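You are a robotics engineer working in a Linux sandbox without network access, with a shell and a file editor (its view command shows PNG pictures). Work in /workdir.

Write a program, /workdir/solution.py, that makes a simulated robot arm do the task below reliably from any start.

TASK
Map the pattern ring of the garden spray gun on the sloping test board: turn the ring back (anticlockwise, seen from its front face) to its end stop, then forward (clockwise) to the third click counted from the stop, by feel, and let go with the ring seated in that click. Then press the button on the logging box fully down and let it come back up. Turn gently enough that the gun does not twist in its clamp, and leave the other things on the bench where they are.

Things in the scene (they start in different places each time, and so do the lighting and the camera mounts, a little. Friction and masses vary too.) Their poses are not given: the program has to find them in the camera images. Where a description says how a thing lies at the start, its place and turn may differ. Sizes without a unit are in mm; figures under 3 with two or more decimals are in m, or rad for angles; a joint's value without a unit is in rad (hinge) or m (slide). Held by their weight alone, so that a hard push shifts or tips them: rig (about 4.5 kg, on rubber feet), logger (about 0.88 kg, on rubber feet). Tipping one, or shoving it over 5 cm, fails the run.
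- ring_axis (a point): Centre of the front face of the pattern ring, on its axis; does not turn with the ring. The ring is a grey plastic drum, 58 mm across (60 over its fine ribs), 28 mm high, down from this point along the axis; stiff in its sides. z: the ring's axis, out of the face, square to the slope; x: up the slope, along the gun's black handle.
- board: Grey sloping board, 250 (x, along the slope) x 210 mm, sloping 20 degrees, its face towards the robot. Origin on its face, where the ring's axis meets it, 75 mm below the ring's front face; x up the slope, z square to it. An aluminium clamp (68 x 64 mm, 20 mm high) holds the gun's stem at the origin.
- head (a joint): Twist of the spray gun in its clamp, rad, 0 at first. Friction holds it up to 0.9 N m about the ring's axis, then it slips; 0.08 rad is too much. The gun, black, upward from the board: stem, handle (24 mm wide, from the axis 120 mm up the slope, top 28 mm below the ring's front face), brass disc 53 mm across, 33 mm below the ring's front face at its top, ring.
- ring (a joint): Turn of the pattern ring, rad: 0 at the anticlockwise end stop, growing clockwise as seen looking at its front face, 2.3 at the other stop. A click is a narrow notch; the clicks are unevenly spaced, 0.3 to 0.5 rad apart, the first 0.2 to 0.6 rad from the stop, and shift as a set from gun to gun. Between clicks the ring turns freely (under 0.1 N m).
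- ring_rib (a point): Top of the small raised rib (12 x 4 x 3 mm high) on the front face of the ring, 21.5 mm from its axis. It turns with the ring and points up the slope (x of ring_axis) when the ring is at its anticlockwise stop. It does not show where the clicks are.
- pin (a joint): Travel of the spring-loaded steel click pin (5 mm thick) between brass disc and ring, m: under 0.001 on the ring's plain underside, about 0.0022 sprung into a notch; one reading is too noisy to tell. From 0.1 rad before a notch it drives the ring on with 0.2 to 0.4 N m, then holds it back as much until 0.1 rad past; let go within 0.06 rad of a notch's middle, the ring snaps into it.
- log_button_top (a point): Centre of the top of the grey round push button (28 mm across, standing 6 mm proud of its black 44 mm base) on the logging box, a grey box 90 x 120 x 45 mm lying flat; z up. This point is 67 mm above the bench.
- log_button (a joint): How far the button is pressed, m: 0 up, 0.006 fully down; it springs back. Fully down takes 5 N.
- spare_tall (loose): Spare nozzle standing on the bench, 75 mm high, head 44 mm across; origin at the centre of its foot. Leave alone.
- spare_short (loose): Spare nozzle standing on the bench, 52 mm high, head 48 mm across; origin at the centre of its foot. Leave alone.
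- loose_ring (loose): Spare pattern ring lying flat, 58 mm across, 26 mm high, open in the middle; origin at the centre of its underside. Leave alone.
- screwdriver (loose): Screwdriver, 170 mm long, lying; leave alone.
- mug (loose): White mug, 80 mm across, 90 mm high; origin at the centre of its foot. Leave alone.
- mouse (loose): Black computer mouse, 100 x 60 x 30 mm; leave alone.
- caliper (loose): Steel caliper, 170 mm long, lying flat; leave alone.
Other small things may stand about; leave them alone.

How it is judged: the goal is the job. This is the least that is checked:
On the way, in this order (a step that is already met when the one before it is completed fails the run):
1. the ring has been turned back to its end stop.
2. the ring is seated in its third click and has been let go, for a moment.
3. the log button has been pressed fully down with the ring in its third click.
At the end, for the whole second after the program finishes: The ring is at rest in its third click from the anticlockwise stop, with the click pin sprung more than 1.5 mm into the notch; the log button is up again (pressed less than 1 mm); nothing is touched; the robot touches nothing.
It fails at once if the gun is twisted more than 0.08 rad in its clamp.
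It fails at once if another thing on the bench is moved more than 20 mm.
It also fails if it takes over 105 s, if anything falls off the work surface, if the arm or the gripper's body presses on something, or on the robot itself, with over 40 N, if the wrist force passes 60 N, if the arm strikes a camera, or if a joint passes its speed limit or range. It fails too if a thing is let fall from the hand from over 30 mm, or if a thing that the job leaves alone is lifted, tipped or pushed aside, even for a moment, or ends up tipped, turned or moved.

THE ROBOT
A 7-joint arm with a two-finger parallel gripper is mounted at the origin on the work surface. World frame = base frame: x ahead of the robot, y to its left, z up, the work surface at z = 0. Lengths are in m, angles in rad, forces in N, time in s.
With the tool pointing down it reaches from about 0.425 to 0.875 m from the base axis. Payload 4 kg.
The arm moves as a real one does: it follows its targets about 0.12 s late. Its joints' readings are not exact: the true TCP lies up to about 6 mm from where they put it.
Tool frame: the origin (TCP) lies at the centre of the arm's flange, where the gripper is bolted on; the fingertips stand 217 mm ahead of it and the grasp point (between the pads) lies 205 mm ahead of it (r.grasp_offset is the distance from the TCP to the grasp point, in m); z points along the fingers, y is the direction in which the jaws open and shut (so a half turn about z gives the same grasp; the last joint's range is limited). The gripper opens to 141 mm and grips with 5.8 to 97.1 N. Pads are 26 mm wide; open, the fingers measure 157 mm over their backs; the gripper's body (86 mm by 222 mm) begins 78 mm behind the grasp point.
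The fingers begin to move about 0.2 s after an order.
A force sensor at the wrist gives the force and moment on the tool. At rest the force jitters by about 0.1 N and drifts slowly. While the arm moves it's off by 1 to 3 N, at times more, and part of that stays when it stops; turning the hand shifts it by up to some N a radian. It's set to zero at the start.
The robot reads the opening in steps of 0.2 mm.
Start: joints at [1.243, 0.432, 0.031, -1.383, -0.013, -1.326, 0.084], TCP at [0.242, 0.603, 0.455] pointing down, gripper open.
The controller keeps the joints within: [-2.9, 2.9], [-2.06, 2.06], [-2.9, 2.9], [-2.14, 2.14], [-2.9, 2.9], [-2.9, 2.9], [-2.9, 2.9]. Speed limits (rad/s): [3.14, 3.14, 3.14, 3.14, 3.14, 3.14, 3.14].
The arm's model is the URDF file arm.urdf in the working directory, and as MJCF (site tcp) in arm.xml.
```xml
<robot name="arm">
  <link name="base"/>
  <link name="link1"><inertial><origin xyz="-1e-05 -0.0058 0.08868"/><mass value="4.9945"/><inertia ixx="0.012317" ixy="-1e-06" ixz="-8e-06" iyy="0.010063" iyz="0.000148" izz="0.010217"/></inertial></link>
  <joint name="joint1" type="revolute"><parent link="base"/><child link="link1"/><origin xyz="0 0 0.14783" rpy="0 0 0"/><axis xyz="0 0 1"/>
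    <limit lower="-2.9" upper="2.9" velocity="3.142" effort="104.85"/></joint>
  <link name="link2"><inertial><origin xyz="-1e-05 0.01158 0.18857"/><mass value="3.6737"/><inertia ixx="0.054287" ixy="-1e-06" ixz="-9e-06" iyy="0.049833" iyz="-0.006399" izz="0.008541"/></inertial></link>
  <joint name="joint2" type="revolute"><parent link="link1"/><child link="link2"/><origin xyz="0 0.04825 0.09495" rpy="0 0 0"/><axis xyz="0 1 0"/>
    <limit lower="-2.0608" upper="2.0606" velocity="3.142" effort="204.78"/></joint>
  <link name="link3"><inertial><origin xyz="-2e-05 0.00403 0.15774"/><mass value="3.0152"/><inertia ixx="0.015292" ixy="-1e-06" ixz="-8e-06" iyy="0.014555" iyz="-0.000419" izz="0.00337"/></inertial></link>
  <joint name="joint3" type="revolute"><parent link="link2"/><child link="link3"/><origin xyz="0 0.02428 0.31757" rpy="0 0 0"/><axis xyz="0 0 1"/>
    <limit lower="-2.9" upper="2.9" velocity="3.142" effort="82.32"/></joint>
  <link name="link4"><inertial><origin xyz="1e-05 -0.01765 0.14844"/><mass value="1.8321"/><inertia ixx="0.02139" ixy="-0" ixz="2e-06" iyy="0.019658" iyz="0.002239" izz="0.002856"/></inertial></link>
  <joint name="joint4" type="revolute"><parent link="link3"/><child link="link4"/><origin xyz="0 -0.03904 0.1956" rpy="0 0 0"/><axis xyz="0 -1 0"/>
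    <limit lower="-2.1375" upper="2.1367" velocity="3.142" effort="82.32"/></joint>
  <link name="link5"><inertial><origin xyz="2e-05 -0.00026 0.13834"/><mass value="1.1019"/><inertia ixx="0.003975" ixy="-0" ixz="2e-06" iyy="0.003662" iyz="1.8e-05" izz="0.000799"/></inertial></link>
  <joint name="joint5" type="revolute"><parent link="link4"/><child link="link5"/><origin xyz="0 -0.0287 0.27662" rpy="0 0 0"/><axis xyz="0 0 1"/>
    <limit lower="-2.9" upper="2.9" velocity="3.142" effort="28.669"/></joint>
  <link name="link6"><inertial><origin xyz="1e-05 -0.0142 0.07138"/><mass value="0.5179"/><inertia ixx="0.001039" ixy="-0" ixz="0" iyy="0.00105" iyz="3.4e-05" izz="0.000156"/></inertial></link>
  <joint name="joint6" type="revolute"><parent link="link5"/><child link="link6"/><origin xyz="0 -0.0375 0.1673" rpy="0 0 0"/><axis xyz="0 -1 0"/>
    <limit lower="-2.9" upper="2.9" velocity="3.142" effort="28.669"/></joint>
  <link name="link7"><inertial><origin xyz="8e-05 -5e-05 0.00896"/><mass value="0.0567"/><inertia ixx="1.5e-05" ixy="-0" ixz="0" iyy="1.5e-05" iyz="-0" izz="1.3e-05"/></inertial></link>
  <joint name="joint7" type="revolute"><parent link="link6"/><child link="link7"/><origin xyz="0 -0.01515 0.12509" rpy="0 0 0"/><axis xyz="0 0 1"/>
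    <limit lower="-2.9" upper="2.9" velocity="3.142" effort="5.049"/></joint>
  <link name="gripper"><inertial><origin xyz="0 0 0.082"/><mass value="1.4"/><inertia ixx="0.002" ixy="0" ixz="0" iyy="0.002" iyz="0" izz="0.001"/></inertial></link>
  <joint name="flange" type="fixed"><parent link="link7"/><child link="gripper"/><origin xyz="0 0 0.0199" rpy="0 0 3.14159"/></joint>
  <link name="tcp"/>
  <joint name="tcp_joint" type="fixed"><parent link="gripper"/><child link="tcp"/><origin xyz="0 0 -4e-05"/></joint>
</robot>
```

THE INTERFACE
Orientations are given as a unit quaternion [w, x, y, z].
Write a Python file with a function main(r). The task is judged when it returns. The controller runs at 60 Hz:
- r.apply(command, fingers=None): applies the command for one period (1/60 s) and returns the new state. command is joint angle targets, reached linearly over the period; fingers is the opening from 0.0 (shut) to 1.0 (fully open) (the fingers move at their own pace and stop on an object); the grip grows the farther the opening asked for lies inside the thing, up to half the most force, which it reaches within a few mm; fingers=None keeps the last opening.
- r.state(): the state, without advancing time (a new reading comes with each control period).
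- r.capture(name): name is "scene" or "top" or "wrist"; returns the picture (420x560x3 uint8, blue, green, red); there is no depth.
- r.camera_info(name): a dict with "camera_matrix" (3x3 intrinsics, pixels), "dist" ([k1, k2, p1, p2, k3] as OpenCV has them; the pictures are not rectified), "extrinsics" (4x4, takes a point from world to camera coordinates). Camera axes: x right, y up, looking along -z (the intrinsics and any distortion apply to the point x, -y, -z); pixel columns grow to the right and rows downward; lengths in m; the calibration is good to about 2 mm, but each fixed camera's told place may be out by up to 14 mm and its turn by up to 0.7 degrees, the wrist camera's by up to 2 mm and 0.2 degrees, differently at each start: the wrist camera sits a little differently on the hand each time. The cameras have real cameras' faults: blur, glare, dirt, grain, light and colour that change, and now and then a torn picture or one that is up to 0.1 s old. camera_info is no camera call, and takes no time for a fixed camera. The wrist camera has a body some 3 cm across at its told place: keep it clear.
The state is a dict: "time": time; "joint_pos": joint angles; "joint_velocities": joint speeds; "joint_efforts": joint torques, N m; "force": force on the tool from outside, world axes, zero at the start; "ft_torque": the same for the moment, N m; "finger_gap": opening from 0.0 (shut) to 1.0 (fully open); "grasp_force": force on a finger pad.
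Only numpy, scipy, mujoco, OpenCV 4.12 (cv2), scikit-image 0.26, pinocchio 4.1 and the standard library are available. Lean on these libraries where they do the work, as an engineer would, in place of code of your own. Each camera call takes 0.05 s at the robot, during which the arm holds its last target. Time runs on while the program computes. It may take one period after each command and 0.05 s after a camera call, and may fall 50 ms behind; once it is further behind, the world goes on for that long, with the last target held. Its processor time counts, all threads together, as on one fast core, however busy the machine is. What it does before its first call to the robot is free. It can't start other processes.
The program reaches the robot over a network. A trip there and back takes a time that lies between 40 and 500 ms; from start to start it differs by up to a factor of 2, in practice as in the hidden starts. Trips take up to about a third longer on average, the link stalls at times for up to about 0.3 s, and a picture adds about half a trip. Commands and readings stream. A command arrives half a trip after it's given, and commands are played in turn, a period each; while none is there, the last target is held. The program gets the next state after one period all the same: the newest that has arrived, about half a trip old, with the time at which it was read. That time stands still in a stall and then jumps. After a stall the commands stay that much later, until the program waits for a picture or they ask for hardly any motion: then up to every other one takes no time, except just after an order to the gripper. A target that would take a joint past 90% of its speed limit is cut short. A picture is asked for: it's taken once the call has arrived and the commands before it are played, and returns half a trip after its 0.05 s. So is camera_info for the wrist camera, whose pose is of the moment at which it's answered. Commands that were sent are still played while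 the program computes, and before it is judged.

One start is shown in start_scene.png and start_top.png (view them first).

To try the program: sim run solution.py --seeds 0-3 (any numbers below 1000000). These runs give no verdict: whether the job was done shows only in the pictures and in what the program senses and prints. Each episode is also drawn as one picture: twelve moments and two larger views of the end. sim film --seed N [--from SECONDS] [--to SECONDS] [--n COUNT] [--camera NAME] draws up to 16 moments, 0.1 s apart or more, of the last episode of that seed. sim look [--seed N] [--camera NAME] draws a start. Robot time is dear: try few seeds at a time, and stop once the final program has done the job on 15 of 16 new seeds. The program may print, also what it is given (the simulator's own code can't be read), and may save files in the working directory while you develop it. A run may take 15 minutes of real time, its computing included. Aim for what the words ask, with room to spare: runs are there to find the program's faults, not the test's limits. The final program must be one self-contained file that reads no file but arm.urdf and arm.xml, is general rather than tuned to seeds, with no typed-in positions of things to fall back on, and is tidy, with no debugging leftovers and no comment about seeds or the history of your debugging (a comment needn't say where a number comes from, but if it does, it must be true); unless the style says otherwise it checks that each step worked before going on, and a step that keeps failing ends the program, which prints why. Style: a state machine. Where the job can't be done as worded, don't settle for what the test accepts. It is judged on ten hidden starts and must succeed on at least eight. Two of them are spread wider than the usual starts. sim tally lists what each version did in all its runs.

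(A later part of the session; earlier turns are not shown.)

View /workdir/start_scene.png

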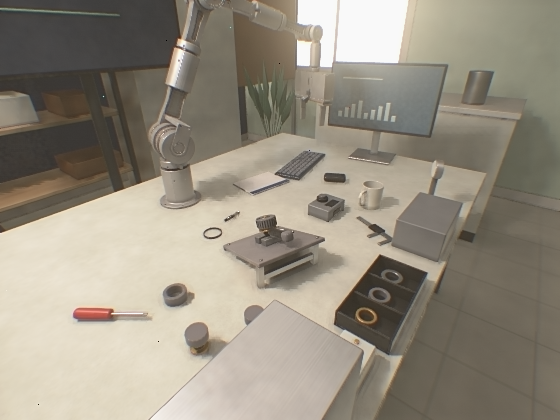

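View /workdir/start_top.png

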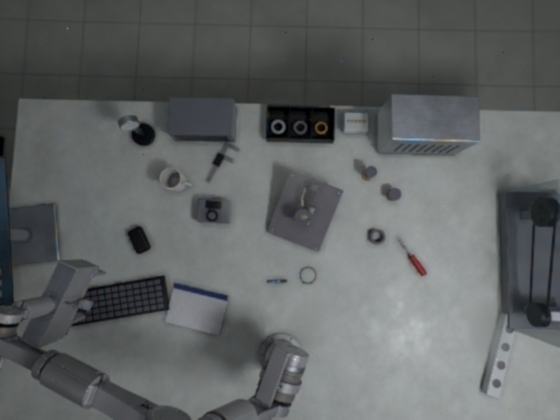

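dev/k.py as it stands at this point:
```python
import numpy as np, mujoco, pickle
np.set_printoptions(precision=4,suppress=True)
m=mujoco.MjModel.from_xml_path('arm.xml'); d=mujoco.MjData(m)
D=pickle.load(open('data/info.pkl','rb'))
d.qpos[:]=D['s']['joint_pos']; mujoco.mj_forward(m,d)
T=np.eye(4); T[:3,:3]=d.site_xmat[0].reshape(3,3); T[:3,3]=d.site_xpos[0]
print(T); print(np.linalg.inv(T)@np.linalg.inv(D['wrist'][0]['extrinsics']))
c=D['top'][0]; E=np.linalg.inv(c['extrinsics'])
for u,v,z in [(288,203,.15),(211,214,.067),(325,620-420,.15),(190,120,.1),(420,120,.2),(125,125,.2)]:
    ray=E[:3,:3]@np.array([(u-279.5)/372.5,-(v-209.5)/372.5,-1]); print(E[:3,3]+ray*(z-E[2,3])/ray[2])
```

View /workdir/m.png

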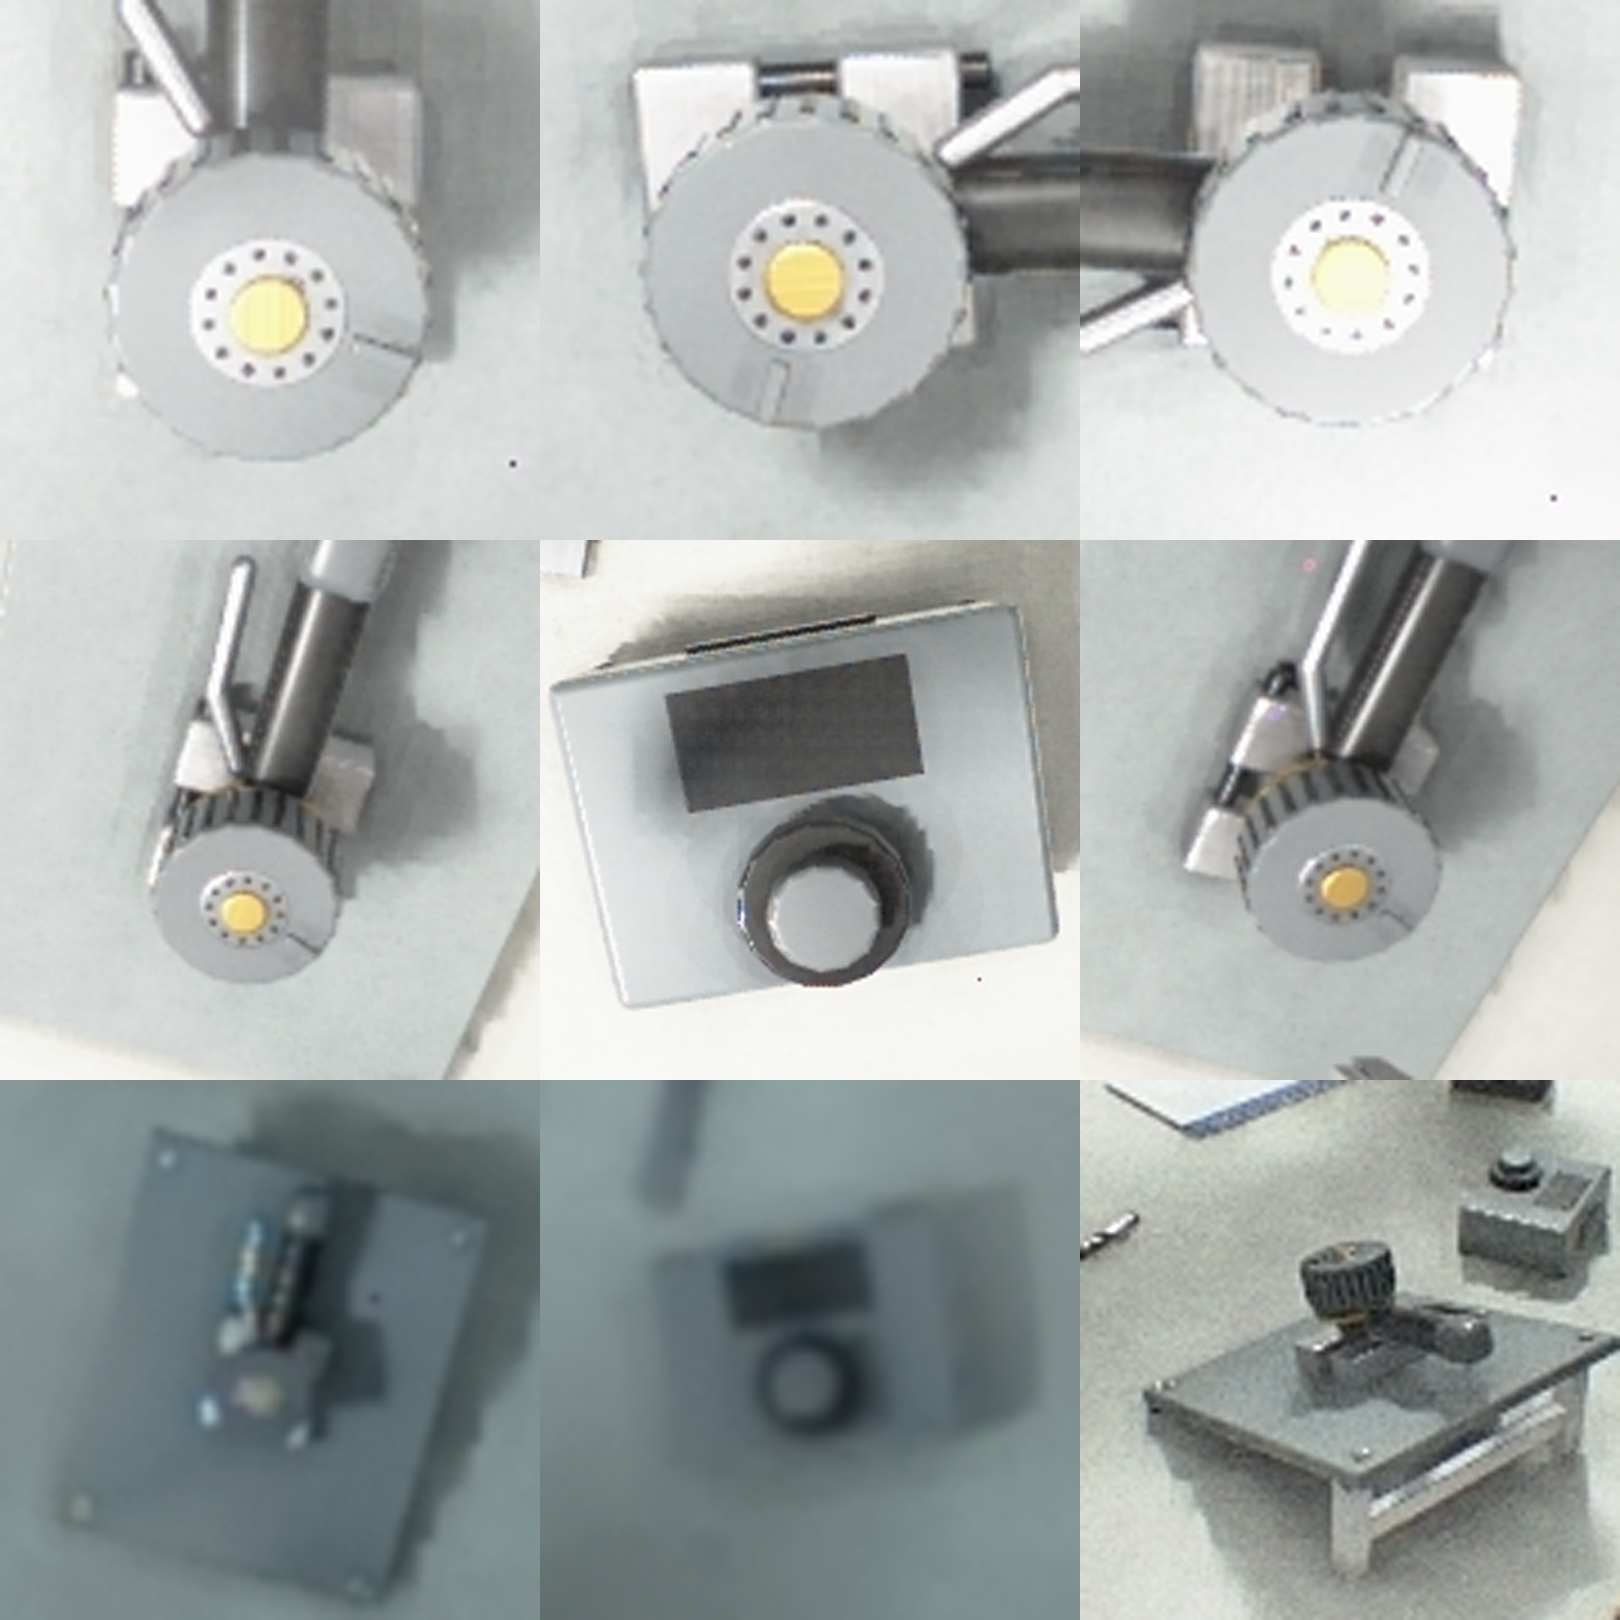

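```bash
cd /workdir; cat > dev/tri.py <<'E'
import pickle,cv2,numpy as np
from scipy.spatial.transform import Rotation as Rot
np.set_printoptions(precision=4,suppress=True)
o=pickle.load(open('data/ex0.pkl','rb'))
def ray(i,uv):
    c=o[i][1]; E=np.linalg.inv(c['extrinsics']); x,y=cv2.undistortPoints(np.array([[uv]],float),c['camera_matrix'],c['dist'])[0,0]
    d=E[:3,:3]@[x,-y,-1]; return E[:3,3],d/np.linalg.norm(d)
def tri(L):
    A=0;b=0
    R=[ray(*l) for l in L]
    for p,d in R: M=np.eye(3)-np.outer(d,d);A=A+M;b=b+M@p
    x=np.linalg.solve(A,b); print(x,[round(1e3*np.linalg.norm(np.cross(x-p,d)),2) for p,d in R]); return x
L=[]
for i,(u,v) in zip(range(4,10),[(402,189),(288,206),(285,211),(287,231),(271,225),(294,216)]):
    w=o[i][2][v-12:v+13,u-12:u+13].astype(float); k=w[...,2]-w[...,0]; k=k>k.max()/2; y,x=np.nonzero(k); L.append((i,(u-12+x.mean(),v-12+y.mean())))
c=tri(L)
a=tri([(4,(351,43)),(5,(238,62)),(6,(202,98)),(7,(185,91)),(8,(388,99))])
b=tri([(4,(516,93)),(5,(402,108)),(6,(369,99)),(7,(389,92)),(9,(178,90))])
e=tri([(4,(296,214)),(5,(208,228)),(8,(149,114))])
yaw=np.arctan2(*(a-b)[[1,0]])-np.pi/2; print(yaw)
B=Rot.from_euler('ZY',[yaw,-np.radians(20)]).as_matrix()
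for p in (a,b,e): print(B.T@(p-c))
bt=tri([(2,(288,210)),(3,(285,240)),(4,(186,201)),(5,(93,214))])
def ortho(i,c,B,h,n=540):
    g=(np.arange(n)-n/2+.5)*2*h/n; X,Y=np.meshgrid(g,g); P=c+(-Y[...,None])*B[:,0]+(-X[...,None])*B[:,1]
    cc=o[i][1];Q=(P.reshape(-1,3)@cc['extrinsics'][:3,:3].T+cc['extrinsics'][:3,3])*[1,-1,-1]
    uv=cv2.projectPoints(Q,np.zeros(3),np.zeros(3),cc['camera_matrix'],cc['dist'])[0].reshape(n,n,2).astype('f4')
    return cv2.remap(o[i][2],uv,None,cv2.INTER_CUBIC)
Z=Rot.from_euler('z',.17).as_matrix()
im=[ortho(7,c,B,.054),ortho(8,c-.075*B[:,2],B,.18),ortho(7,c-.04*B[:,2],B,.18),ortho(3,bt-[0,0,.016],Z,.09),ortho(2,bt-[0,0,.016],Z,.09),ortho(4,bt-[0,0,.016],Z,.09)]
cv2.imwrite('m.png',np.vstack([np.hstack(im[i:i+3]) for i in (0,3)]))
E
python3 dev/tri.py
```

View /workdir/m.png

```text
[ 0.5563 -0.0402  0.1377] [np.float64(1.44), np.float64(3.55), np.float64(2.01), np.float64(1.56), np.float64(1.71), np.float64(0.88)]
[0.7218 0.0203 0.1034] [np.float64(1.51), np.float64(5.58), np.float64(3.18), np.float64(3.04), np.float64(1.66)]
[ 0.6678 -0.1764  0.1037] [np.float64(2.88), np.float64(4.38), np.float64(1.61), np.float64(2.05), np.float64(3.86)]
[0.5014 0.0789 0.0276] [np.float64(1.06), np.float64(2.8), np.float64(3.44)]
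-0.2676521745585707
[ 0.1231  0.1021 -0.0814]
[ 0.1233 -0.1019 -0.081 ]
[-0.1171  0.1004 -0.0746]
[0.5271 0.2344 0.0585] [np.float64(2.63), np.float64(3.65), np.float64(1.07), np.float64(2.14)]
```

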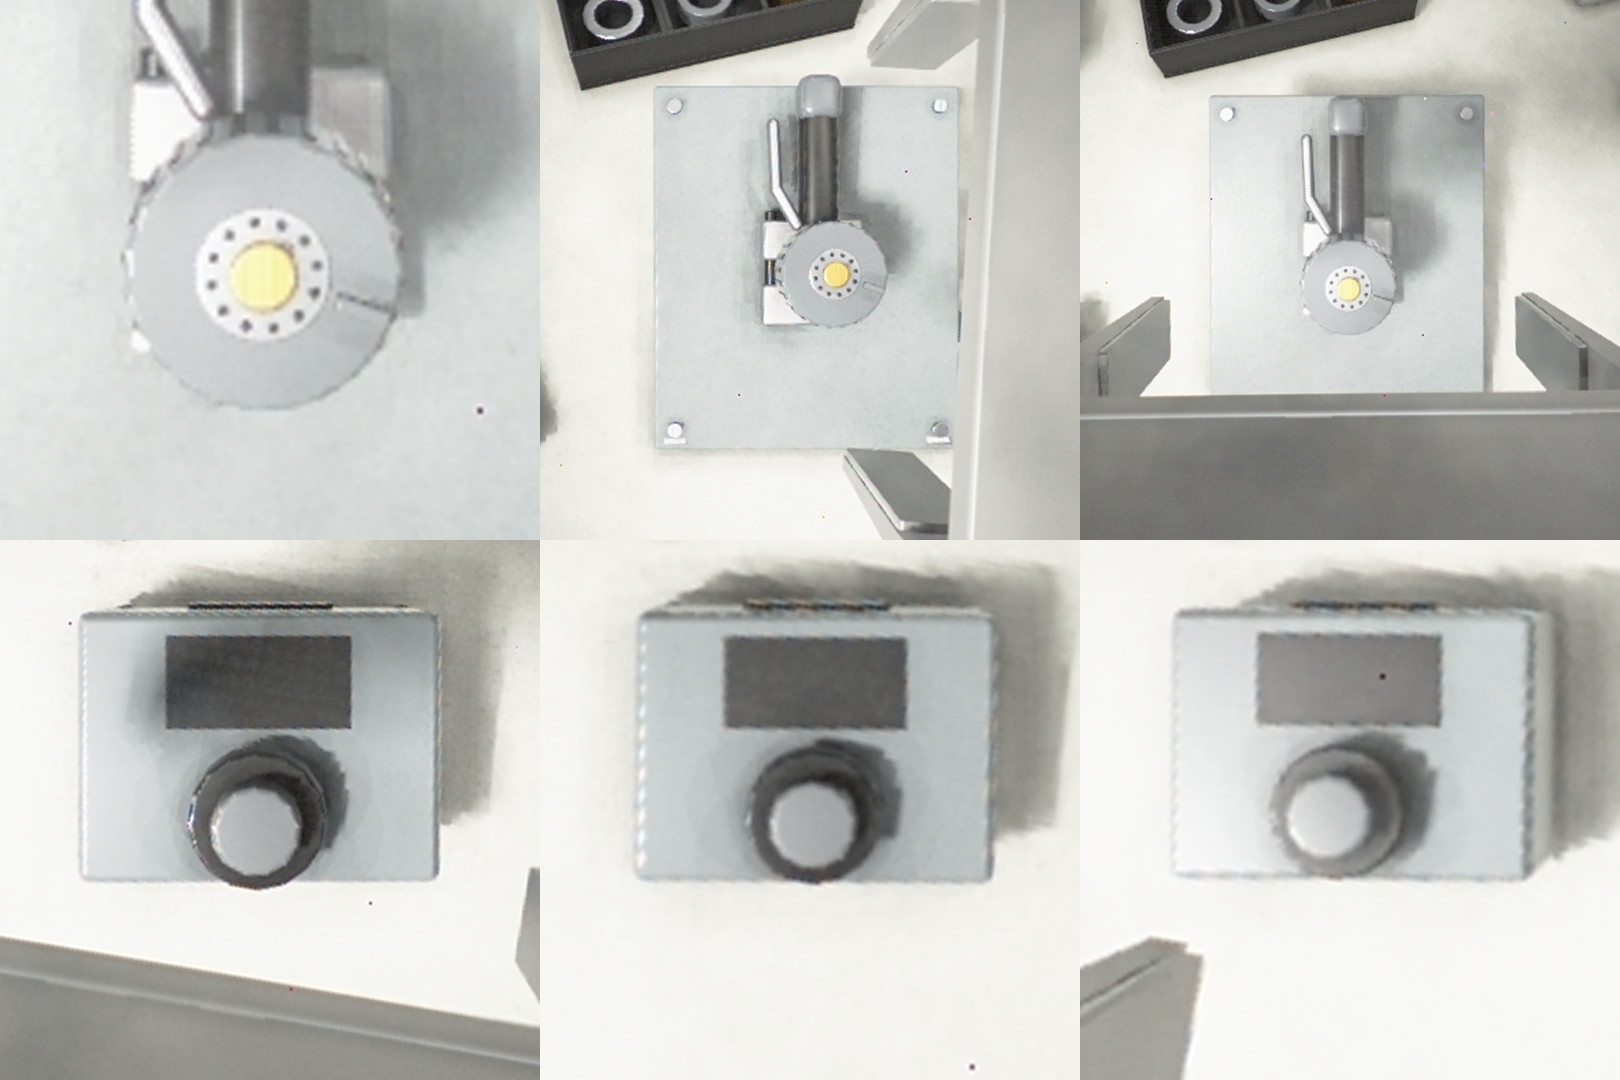

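```bash
cd /workdir; mkdir -p data/top; time for s in $(seq 100 139); do p=$(sim look --seed $s --camera top | awk '{print $2}'); mv $p data/top/$s.png; done; for i in 1 2 3 4 5 6 7 8; do cp pics/look_$i.png data/top/00$i.png; done; cp start_top.png data/top/000.png
cat > dev/vis.py <<'E'
import cv2
import numpy as np
from scipy.ndimage import map_coordinates
from scipy.optimize import least_squares
from scipy.spatial.transform import Rotation

SLOPE = np.radians(20)
RING_RADIUS = 0.029
RING_ABOVE_BOARD = 0.075
BUTTON_HEIGHT = 0.067
RING_HEIGHT = 0.135


def rot(axes, angles):
    return Rotation.from_euler(axes, angles).as_matrix()


def pose(position, rotation):
    T = np.eye(4)
    T[:3, :3], T[:3, 3] = rotation, position
    return T


def transform(T, points):
    return points @ T[:3, :3].T + T[:3, 3]


def line(a, b, n, dark_inside):
    """Edge samples from a to b, the inside on their left: rows of point, outward normal, polarity."""
    a, b = np.array(a, float), np.array(b, float)
    normal = np.cross(b - a, [0, 0, 1]) / np.linalg.norm(b - a)
    return np.array([[*(a + (b - a) * (i + 1) / (n + 1)), *normal, dark_inside] for i in range(n)])


def rectangle(x0, x1, half_width, z, n, dark_inside):
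    c = [(x0, -half_width, z), (x1, -half_width, z), (x1, half_width, z), (x0, half_width, z)]
    return np.vstack([line(c[i - 1], c[i], n, dark_inside) for i in range(4)])


def circle(radius, z, n, dark_inside):
    a = np.arange(n) * 2 * np.pi / n
    c, s, o = np.cos(a), np.sin(a), np.ones(n)
    return np.column_stack([radius * c, radius * s, z * o, c, s, 0 * o, dark_inside * o])


def rig_edges(n):
    return np.vstack([
        rectangle(-0.125, 0.125, 0.105, -RING_ABOVE_BOARD, 2 * n, 0),
        line((0.04, -0.012, -0.04), (0.1, -0.012, -0.04), n, 1),
        line((0.1, 0.012, -0.04), (0.04, 0.012, -0.04), n, 1),
        circle(RING_RADIUS, 0, 2 * n, 0)])


def logger_edges(n):
    return np.vstack([
        rectangle(-0.025, 0.065, 0.06, -0.018, n, 0),
        rectangle(0.027, 0.057, 0.03, -0.018, n, 1),
        circle(0.022, -0.008, 3 * n, 1),
        circle(0.014, 0, 3 * n, -1)])


class View:
    """An undistorted picture with its projection."""

    def __init__(self, picture, info, mask=None):
        K = np.asarray(info["camera_matrix"], float)
        self.colour = cv2.undistort(cv2.medianBlur(picture, 1), K, np.asarray(info["dist"], float))
        grey = cv2.cvtColor(self.colour, cv2.COLOR_BGR2GRAY)
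        self.log = np.log(grey.astype(np.float32) + 12)
        self.P = K @ np.diag([1., -1, -1]) @ np.asarray(info["extrinsics"])[:3]
        self.valid = np.zeros(grey.shape, np.float32)
        self.valid[4:-4, 4:-4] = 1
        if mask is not None:
            self.valid *= mask

    def project(self, points):
        h = points @ self.P[:, :3].T + self.P[:, 3]
        return h[..., :2] / h[..., 2:]

    def project_edges(self, edges, T):
        """Pixels and unit image normals of a model's edges."""
        points = edges[:, :3]
        uv = self.project(transform(T, points))
        along = self.project(transform(T, points + 1e-4 * np.cross(edges[:, 3:6], [0, 0, 1]))) - uv
        normal = along[:, ::-1] * [1, -1]
        return uv, normal / np.linalg.norm(normal, axis=1, keepdims=True)

    def sample(self, image, uv):
        return map_coordinates(image, [uv[..., 1], uv[..., 0]], order=1)

    def edge_directions(self, blur):
        """Gradient field, shrunk to length one at clear edges and to zero on plain surfaces."""
        smooth = cv2.GaussianBlur(self.log, (0, 0), blur)
        gy, gx = np.gradient(smooth)
        size = np.hypot(gx, gy)
        scale = self.valid / np.hypot(size, 2.5 * np.median(size))
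        return gx * scale, gy * scale


def edge_agreement(gx, gy, normal, polarity):
    across, along = gx * normal[..., 0] + gy * normal[..., 1], gx * normal[..., 1] - gy * normal[..., 0]
    return np.where(polarity == 0, across ** 2 - along ** 2, polarity * across * np.abs(across))


def search(view, edges, positions, rotations, blur):
    """Score the model at every position and rotation; per position, the best score and rotation index."""
    gx, gy = view.edge_directions(blur)
    P = view.P.astype(np.float32)
    origin = positions.astype(np.float32) @ P[:, :3].T + P[:, 3]
    scores = []
    for R in rotations:
        _, normal = view.project_edges(edges, pose(positions.mean(0), R))
        offset = (edges[:, :3] @ R.T @ P[:, :3].T).astype(np.float32)
        u, v, w = (origin[:, None, k] + offset[:, k] for k in range(3))
        u, v = u / w, v / w
        x, y = (cv2.remap(g, u, v, cv2.INTER_LINEAR) for g in (gx, gy))
        scores.append(edge_agreement(x, y, normal.astype(np.float32), edges[:, 6].astype(np.float32)).mean(1))
    return np.max(scores, 0), np.argmax(scores, 0)


def grid(*axes):
    return np.stack(np.meshgrid(*axes), -1).reshape(-1, len(axes))


def search_near(view, edges, T, reach, step, turn, turn_step, blur, heights=(0,)):
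    """Best pose within a horizontal reach and a turn about the vertical of the pose T."""
    span = np.arange(-reach, reach + step / 2, step)
    positions = T[:3, 3] + grid(span, span, heights)
    rotations = [rot("z", a) @ T[:3, :3] for a in np.arange(-turn, turn + turn_step / 2, turn_step)]
    scores, which = search(view, edges, positions, rotations, blur)
    best = scores.argmax()
    return scores[best], pose(positions[best], rotations[which[best]])


def candidates(view, make_edges, height, tilt, yaws, step, count=4):
    """Likeliest poses of a thing anywhere within the arm's reach, best first."""
    positions = grid(np.arange(0.1, 0.9, step), np.arange(-0.8, 0.8, step), [height])
    distance = np.hypot(positions[:, 0], positions[:, 1])
    positions = positions[(distance > 0.35) & (distance < 0.9)]
    rotations = [rot("ZY", [a, -tilt]) for a in yaws]
    scores, which = search(view, make_edges(4), positions, rotations, 1.5)
    found = []
    for _ in range(3 * count):
        best = scores.argmax()
        T = pose(positions[best], rotations[which[best]])
        found.append(search_near(view, make_edges(10), T, step, 0.002, yaws[1] - yaws[0], 0.025, 0.9))
        scores[np.linalg.norm(positions - positions[best], axis=1) < 0.03] = -1
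    return sorted(found, key=lambda c: -c[0])[:count]
E
cat > dev/t_top.py <<'E'
import sys,glob,pickle,time; sys.path.insert(0,'dev')
from vis import *
cv2.setNumThreads(1)
info=pickle.load(open('data/info.pkl','rb'))['top'][0]
tiles=[]
for f in sorted(glob.glob('data/top/*.png')):
    v=View(cv2.imread(f),info); t=time.process_time()
    a=candidates(v,rig_edges,RING_HEIGHT,SLOPE,np.radians(np.arange(-60,61,6)),.01); t1=time.process_time()
    b=candidates(v,logger_edges,BUTTON_HEIGHT,0,np.radians(np.arange(-180,180,15)),.008); t2=time.process_time()
    y=lambda T:np.arctan2(T[1,0],T[0,0])
    print(f[-7:],np.round([c[0] for c in a],2),a[0][1][:2,3].round(2),round(y(a[0][1]),2),np.round([c[0] for c in b],2),b[0][1][:2,3].round(2),round(y(b[0][1]),2),round(t1-t,2),round(t2-t1,2))
    im=v.colour.copy()
    for e,T in((rig_edges(6),a[0][1]),(logger_edges(3),b[0][1])):
        for u in v.project_edges(e,T)[0].round().astype(int): im[min(u[1],419),min(u[0],559)]=(0,0,255)
    tiles.append(im[120:290,150:400])
cv2.imwrite('m.png',np.vstack([np.hstack(tiles[i:i+7]) for i in range(0,49,7)]))
E
OPENBLAS_NUM_THREADS=1 python3 dev/t_top.py
```

View /workdir/m.png

```text
000.png [0.68 0.52 0.42 0.39] [ 0.51 -0.09] -0.37 [0.77 0.41 0.4  0.39] [0.53 0.24] -0.06 0.27 0.47
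001.png [0.6  0.47 0.35 0.34] [ 0.56 -0.03] -0.32 [0.77 0.41 0.41 0.39] [0.54 0.24] 0.17 0.23 0.45
002.png [0.69 0.49 0.37 0.35] [ 0.59 -0.03] 0.28 [0.84 0.41 0.41 0.4 ] [0.49 0.2 ] -0.11 0.25 0.45
003.png [0.76 0.36 0.34 0.33] [ 0.48 -0.13] -0.34 [0.81 0.43 0.42 0.4 ] [0.49 0.29] -0.44 0.26 0.46
004.png [0.81 0.48 0.43 0.39] [ 0.58 -0.17] 0.02 [0.82 0.43 0.4  0.4 ] [0.46 0.23] -0.34 0.26 0.44
005.png [0.67 0.49 0.48 0.39] [ 0.57 -0.04] -0.11 [0.74 0.48 0.42 0.41] [0.44 0.16] 0.22 0.24 0.43
006.png [0.64 0.42 0.41 0.4 ] [ 0.6  -0.04] -0.19 [0.73 0.43 0.42 0.42] [0.39 0.31] -0.3 0.23 0.43
007.png [0.61 0.42 0.35 0.32] [ 0.59 -0.16] 0.2 [0.82 0.43 0.42 0.39] [0.58 0.19] 0.2 0.22 0.44
008.png [0.71 0.56 0.45 0.38] [ 0.61 -0.06] -0.21 [0.81 0.46 0.42 0.41] [0.43 0.26] 0.25 0.22 0.42
100.png [0.53 0.49 0.34 0.32] [ 0.6  -0.04] -0.37 [0.76 0.38 0.37 0.37] [0.49 0.31] 0.46 0.23 0.45
101.png [0.69 0.44 0.42 0.37] [ 0.59 -0.1 ] 0.08 [0.8  0.41 0.41 0.4 ] [0.45 0.24] -0.1 0.24 0.46
102.png [0.72 0.52 0.45 0.44] [ 0.51 -0.03] -0.06 [0.74 0.43 0.39 0.38] [0.49 0.26] 0.15 0.25 0.46
103.png [0.65 0.54 0.42 0.39] [ 0.62 -0.08] 0.31 [0.74 0.44 0.42 0.42] [0.53 0.18] -0.01 0.24 0.45
104.png [0.72 0.48 0.38 0.37] [ 0.61 -0.04] -0.32 [0.83 0.41 0.4  0.39] [0.48 0.27] -0.15 0.26 0.45
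105.png [0.77 0.6  0.42 0.4 ] [ 0.55 -0.08] -0.11 [0.75 0.44 0.4  0.4 ] [0.51 0.22] -0.01 0.23 0.44
106.png [0.73 0.44 0.43 0.41] [ 0.58 -0.09] 0.18 [0.81 0.45 0.4  0.38] [0.52 0.21] -0.2 0.26 0.45
107.png [0.7  0.49 0.47 0.36] [ 0.55 -0.04] 0.1 [0.84 0.41 0.41 0.41] [0.46 0.24] -0.06 0.25 0.43
108.png [0.76 0.55 0.39 0.33] [ 0.62 -0.05] -0.13 [0.81 0.39 0.37 0.37] [0.51 0.25] 0.22 0.24 0.44
109.png [0.68 0.4  0.37 0.37] [ 0.62 -0.06] -0.26 [0.8  0.42 0.42 0.36] [0.55 0.28] 0.06 0.24 0.45
110.png [0.74 0.59 0.55 0.41] [ 0.59 -0.03] 0.1 [0.82 0.44 0.41 0.4 ] [0.51 0.28] 0.01 0.24 0.44
111.png [0.67 0.4  0.36 0.35] [ 0.49 -0.08] 0.23 [0.79 0.42 0.42 0.41] [0.52 0.22] 0.35 0.24 0.45
112.png [0.77 0.45 0.35 0.33] [0.51 0.  ] -0.26 [0.76 0.43 0.4  0.38] [0.49 0.24] -0.22 0.24 0.47
113.png [0.62 0.54 0.39 0.35] [ 0.47 -0.15] -0.0 [0.77 0.42 0.39 0.38] [0.43 0.31] -0.2 0.26 0.46
114.png [0.82 0.44 0.42 0.41] [ 0.6  -0.14] 0.05 [0.76 0.43 0.42 0.39] [0.55 0.25] -0.06 0.23 0.45
115.png [0.75 0.5  0.4  0.39] [ 0.57 -0.06] 0.31 [0.7  0.41 0.37 0.34] [0.49 0.24] -0.01 0.24 0.46
116.png [0.69 0.53 0.42 0.4 ] [ 0.59 -0.04] 0.2 [0.8  0.42 0.4  0.38] [0.53 0.27] -0.04 0.24 0.45
117.png [0.73 0.41 0.36 0.36] [0.54 0.01] 0.31 [0.75 0.42 0.42 0.39] [0.51 0.28] -0.09 0.24 0.46
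118.png [0.68 0.47 0.37 0.34] [ 0.53 -0.08] -0.08 [0.72 0.42 0.38 0.37] [0.47 0.23] 0.39 0.23 0.44
119.png [0.57 0.43 0.37 0.37] [ 0.61 -0.11] -0.29 [0.86 0.43 0.41 0.4 ] [0.48 0.24] -0.37 0.22 0.45
120.png [0.6  0.37 0.33 0.31] [ 0.65 -0.16] 0.08 [0.75 0.37 0.37 0.36] [0.54 0.3 ] -0.01 0.23 0.45
121.png [0.76 0.58 0.44 0.41] [ 0.52 -0.1 ] 0.1 [0.76 0.47 0.43 0.39] [0.52 0.32] -0.17 0.23 0.45
122.png [0.74 0.57 0.43 0.42] [ 0.57 -0.08] -0.16 [0.76 0.41 0.4  0.38] [0.57 0.22] -0.46 0.23 0.45
123.png [0.58 0.33 0.31 0.3 ] [ 0.52 -0.16] -0.32 [0.74 0.35 0.34 0.34] [0.46 0.24] -0.3 0.24 0.46
124.png [0.74 0.53 0.51 0.39] [ 0.61 -0.09] 0.03 [0.84 0.44 0.4  0.39] [0.51 0.25] 0.12 0.25 0.45
125.png [0.7  0.58 0.36 0.33] [ 0.57 -0.05] -0.27 [0.8  0.43 0.39 0.38] [0.5  0.27] 0.3 0.21 0.4
126.png [0.83 0.49 0.4  0.36] [ 0.56 -0.04] 0.25 [0.82 0.43 0.42 0.4 ] [0.48 0.19] 0.32 0.23 0.41
127.png [0.74 0.46 0.44 0.4 ] [ 0.52 -0.13] 0.2 [0.75 0.41 0.39 0.38] [0.47 0.28] 0.25 0.22 0.4
128.png [0.65 0.58 0.44 0.39] [ 0.61 -0.02] -0.0 [0.74 0.42 0.4  0.37] [0.49 0.28] 0.32 0.22 0.4
129.png [0.61 0.41 0.33 0.31] [ 0.57 -0.12] 0.25 [0.74 0.38 0.37 0.37] [0.51 0.22] -0.11 0.21 0.41
130.png [0.74 0.42 0.4  0.38] [ 0.5  -0.13] -0.13 [0.82 0.44 0.43 0.42] [0.47 0.22] -0.06 0.23 0.42
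131.png [0.69 0.36 0.34 0.34] [ 0.6  -0.13] -0.27 [0.77 0.4  0.4  0.4 ] [0.45 0.24] 0.01 0.25 0.42
132.png [0.71 0.46 0.38 0.37] [ 0.54 -0.1 ] 0.15 [0.75 0.42 0.41 0.41] [0.49 0.2 ] 0.32 0.23 0.41
133.png [0.71 0.54 0.4  0.37] [ 0.55 -0.14] -0.06 [0.79 0.46 0.45 0.43] [0.49 0.2 ] 0.22 0.22 0.41
134.png [0.67 0.41 0.33 0.31] [ 0.55 -0.11] 0.15 [0.72 0.39 0.36 0.35] [0.47 0.28] 0.06 0.25 0.42
135.png [0.73 0.41 0.38 0.37] [ 0.55 -0.15] 0.15 [0.8  0.44 0.42 0.42] [0.41 0.25] 0.15 0.22 0.4
136.png [0.62 0.48 0.48 0.47] [ 0.6  -0.09] 0.02 [0.86 0.44 0.43 0.42] [0.58 0.28] -0.32 0.24 0.42
137.png [0.86 0.61 0.52 0.39] [ 0.56 -0.13] 0.13 [0.81 0.42 0.42 0.4 ] [0.51 0.18] -0.25 0.23 0.42
138.png [0.73 0.48 0.4  0.35] [ 0.53 -0.06] 0.28 [0.79 0.43 0.41 0.41] [0.5  0.22] -0.27 0.24 0.43
139.png [0.69 0.53 0.4  0.36] [ 0.6  -0.06] -0.26 [0.81 0.41 0.4  0.39] [0.52 0.27] -0.06 0.24 0.43

real	1m12.638s
user	0m0.960s
sys	0m0.215s
```

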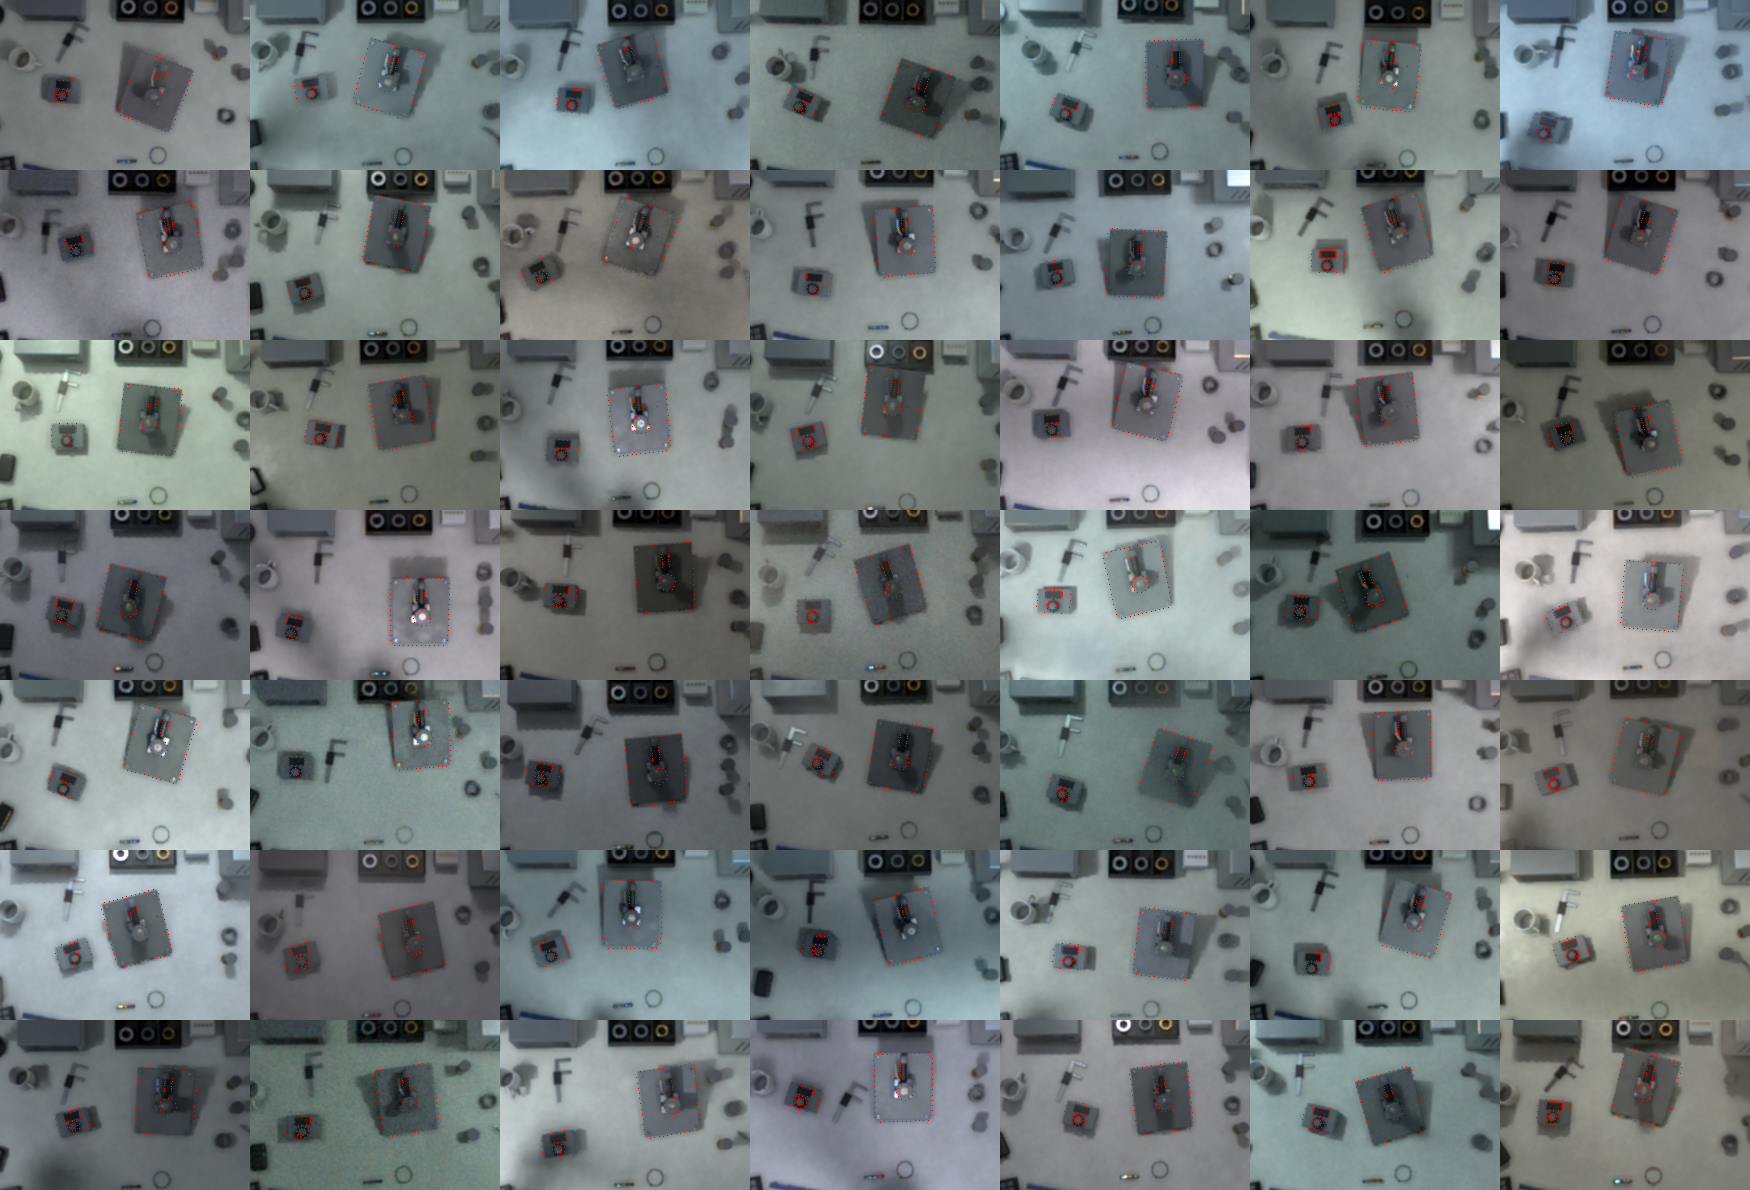

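```bash
cd /workdir; cat >> dev/vis.py <<'E'


def refine(view, edges, T, free=(0, 1, 2, 5), ranges=(4, 2.5, 1.5, 1.5)):
    """Fit a pose to the nearest image edges. free picks among world x, y, z and turns about them."""
    smooth = cv2.GaussianBlur(view.log, (0, 0), 0.7)

    def moved(values):
        x = np.zeros(6)
        x[list(free)] = values
        return pose(T[:3, 3] + x[:3], Rotation.from_rotvec(x[3:]).as_matrix() @ T[:3, :3])

    for reach in ranges:
        uv, normal = view.project_edges(edges, T)
        offsets = np.arange(-reach, reach + 0.01, 0.125)
        at = uv[:, None] + offsets[:, None] * normal[:, None]
        slope = view.sample(smooth, at + normal[:, None] / 2) - view.sample(smooth, at - normal[:, None] / 2)
        slope = np.where(edges[:, 6:] == 0, np.abs(slope), edges[:, 6:] * slope)
        peak = slope.argmax(1)
        good = (peak > 0) & (peak < len(offsets) - 1) & (slope.max(1) > 0.008) & (view.sample(view.valid, uv) > 0.99)
        seen = at[np.arange(len(at)), peak]

        def miss(values):
            return ((view.project(transform(moved(values), edges[:, :3])) - seen) * normal).sum(1)[good]

        fit = least_squares(miss, np.zeros(len(free)), loss="cauchy", f_scale=0.5, x_scale=1e-3, max_nfev=12)
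        T = moved(fit.x)
    refine.dbg=(good,miss(0*fit.x))
    return T, np.sum(np.abs(fit.fun) < 1) / len(edges)
E
cat > dev/t_w.py <<'E'
import sys,glob,pickle,time; sys.path.insert(0,'dev')
from vis import *
np.set_printoptions(precision=4,suppress=True)
o=pickle.load(open('data/ex0.pkl','rb'))
mask=np.ones((420,560),'f4'); mask[288:]=0
T0=pose([.56,-.03,.135],rot('ZY',[-.3,-SLOPE]))
parts=dict(board=rectangle(-.125,.125,.105,-.075,20,0),rim=circle(.029,0,40,0),disc=circle(.014,0.0005,24,0),brass=circle(.007,0.002,16,0))
E=np.vstack(list(parts.values())); lab=np.concatenate([[k]*len(v) for k,v in parts.items()])
for i in range(4,10):
    v=View(o[i][2],o[i][1],mask); t=time.process_time()
    s,T=search_near(v,rig_edges(8),T0,.03,.002,.09,.03,1.5,(-.012,0,.012))
    for fr in ((0,1,2,5),range(6)):
        T,f=refine(v,E,T,fr); g,m=refine.dbg
        print(i,round(s,2),T[:3,3],Rotation.from_matrix(T[:3,:3]).as_euler('ZYX'),round(f,2),{k:(int((lab[g]==k).sum()),round(float(np.median(m[lab[g]==k])),2)) for k in parts},round(time.process_time()-t,2))
T0=pose([.54,.24,.067],rot('z',.1))
parts=dict(box=rectangle(-0.025, 0.065, 0.06, -0.018, 10, 0),disp=rectangle(0.027, 0.057, 0.03, -0.018, 10, 1),base=circle(0.022, -0.008, 30, 1),btn=circle(0.014, 0, 30, -1))
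E=np.vstack(list(parts.values())); lab=np.concatenate([[k]*len(v) for k,v in parts.items()])
for i in range(2,6):
    v=View(o[i][2],o[i][1],mask)
    s,T=search_near(v,logger_edges(8),T0,.03,.002,.12,.04,1.5)
    T,f=refine(v,E,T); g,m=refine.dbg
    print(i,round(s,2),T[:3,3],Rotation.from_matrix(T[:3,:3]).as_euler('ZYX'),round(f,2),{k:(int((lab[g]==k).sum()),round(float(np.median(m[lab[g]==k])),2)) for k in parts})
    if i==3:
        im=cv2.resize(v.colour,None,fx=4,fy=4,interpolation=cv2.INTER_CUBIC)
        for u in v.project_edges(E,T)[0]: cv2.circle(im,tuple((u*4+1.5).round().astype(int)),2,(0,0,255),-1)
        cv2.imwrite('m.png',im[450:1150,700:1550])
E
OPENBLAS_NUM_THREADS=1 python3 dev/t_w.py
```

View /workdir/m.png

```text
4 0.71 [ 0.5559 -0.0445  0.1267] [-0.2744 -0.3491 -0.    ] 0.66 {'board': (60, -0.13), 'rim': (40, 0.03), 'disc': (14, 0.46), 'brass': (16, 0.18)} 0.07
4 0.71 [ 0.5563 -0.043   0.1306] [-0.2819 -0.3338  0.0087] 0.71 {'board': (63, -0.03), 'rim': (38, 0.15), 'disc': (13, 0.54), 'brass': (16, 0.15)} 0.09
5 0.74 [ 0.556  -0.0434  0.1251] [-0.2684 -0.3491  0.    ] 0.77 {'board': (63, 0.01), 'rim': (39, 0.1), 'disc': (17, 0.09), 'brass': (16, 0.4)} 0.06
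5 0.74 [ 0.5558 -0.0436  0.1245] [-0.2749 -0.3574  0.0107] 0.74 {'board': (61, 0.01), 'rim': (39, -0.02), 'disc': (15, 0.22), 'brass': (15, 0.41)} 0.07
6 0.64 [ 0.5582 -0.0381  0.1238] [-0.2589 -0.3491  0.    ] 0.72 {'board': (62, 0.11), 'rim': (38, 0.06), 'disc': (22, 0.37), 'brass': (12, 0.19)} 0.06
6 0.64 [ 0.5575 -0.0383  0.1252] [-0.2699 -0.3592  0.0114] 0.76 {'board': (65, -0.0), 'rim': (37, 0.13), 'disc': (21, 0.19), 'brass': (12, 0.58)} 0.08
7 0.48 [ 0.5571 -0.0385  0.1268] [-0.2673 -0.3491  0.    ] 0.59 {'board': (48, -0.03), 'rim': (33, 0.18), 'disc': (22, 0.46), 'brass': (13, 0.45)} 0.06
7 0.48 [ 0.5567 -0.0388  0.1239] [-0.2672 -0.3712  0.007 ] 0.68 {'board': (51, -0.08), 'rim': (40, 0.06), 'disc': (16, 0.14), 'brass': (13, 0.66)} 0.08
8 0.56 [ 0.5601 -0.0408  0.1292] [-0.2685 -0.3491  0.    ] 0.62 {'board': (43, -0.01), 'rim': (34, 0.02), 'disc': (18, 0.33), 'brass': (15, 0.66)} 0.06
8 0.56 [ 0.5597 -0.0406  0.128 ] [-0.2694 -0.3605 -0.0011] 0.62 {'board': (48, -0.04), 'rim': (36, -0.0), 'disc': (19, 0.64), 'brass': (14, 0.84)} 0.08
9 0.62 [ 0.562  -0.0355  0.1251] [-0.264  -0.3491 -0.    ] 0.56 {'board': (59, -0.03), 'rim': (32, 0.23), 'disc': (14, 0.49), 'brass': (6, -0.13)} 0.06
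9 0.62 [ 0.5599 -0.0349  0.1243] [-0.2651 -0.3704 -0.0023] 0.73 {'board': (59, -0.01), 'rim': (36, 0.05), 'disc': (22, -0.2), 'brass': (11, -0.6)} 0.07
2 0.9 [0.5279 0.2329 0.0623] [0.1633 0.     0.    ] 0.76 {'box': (28, 0.25), 'disp': (40, -0.1), 'base': (22, -0.05), 'btn': (28, 0.06)}
3 0.8 [0.5274 0.2383 0.0648] [0.1656 0.     0.    ] 0.73 {'box': (29, 0.78), 'disp': (40, -0.35), 'base': (27, 0.26), 'btn': (20, -0.3)}
4 0.73 [0.5279 0.2362 0.0586] [0.1596 0.     0.    ] 0.77 {'box': (39, 0.24), 'disp': (40, -0.46), 'base': (20, -0.19), 'btn': (23, 0.49)}
5 0.57 [0.5262 0.2425 0.0519] [0.1486 0.     0.    ] 0.63 {'box': (39, 0.15), 'disp': (36, -0.64), 'base': (16, 0.21), 'btn': (16, 0.19)}
```

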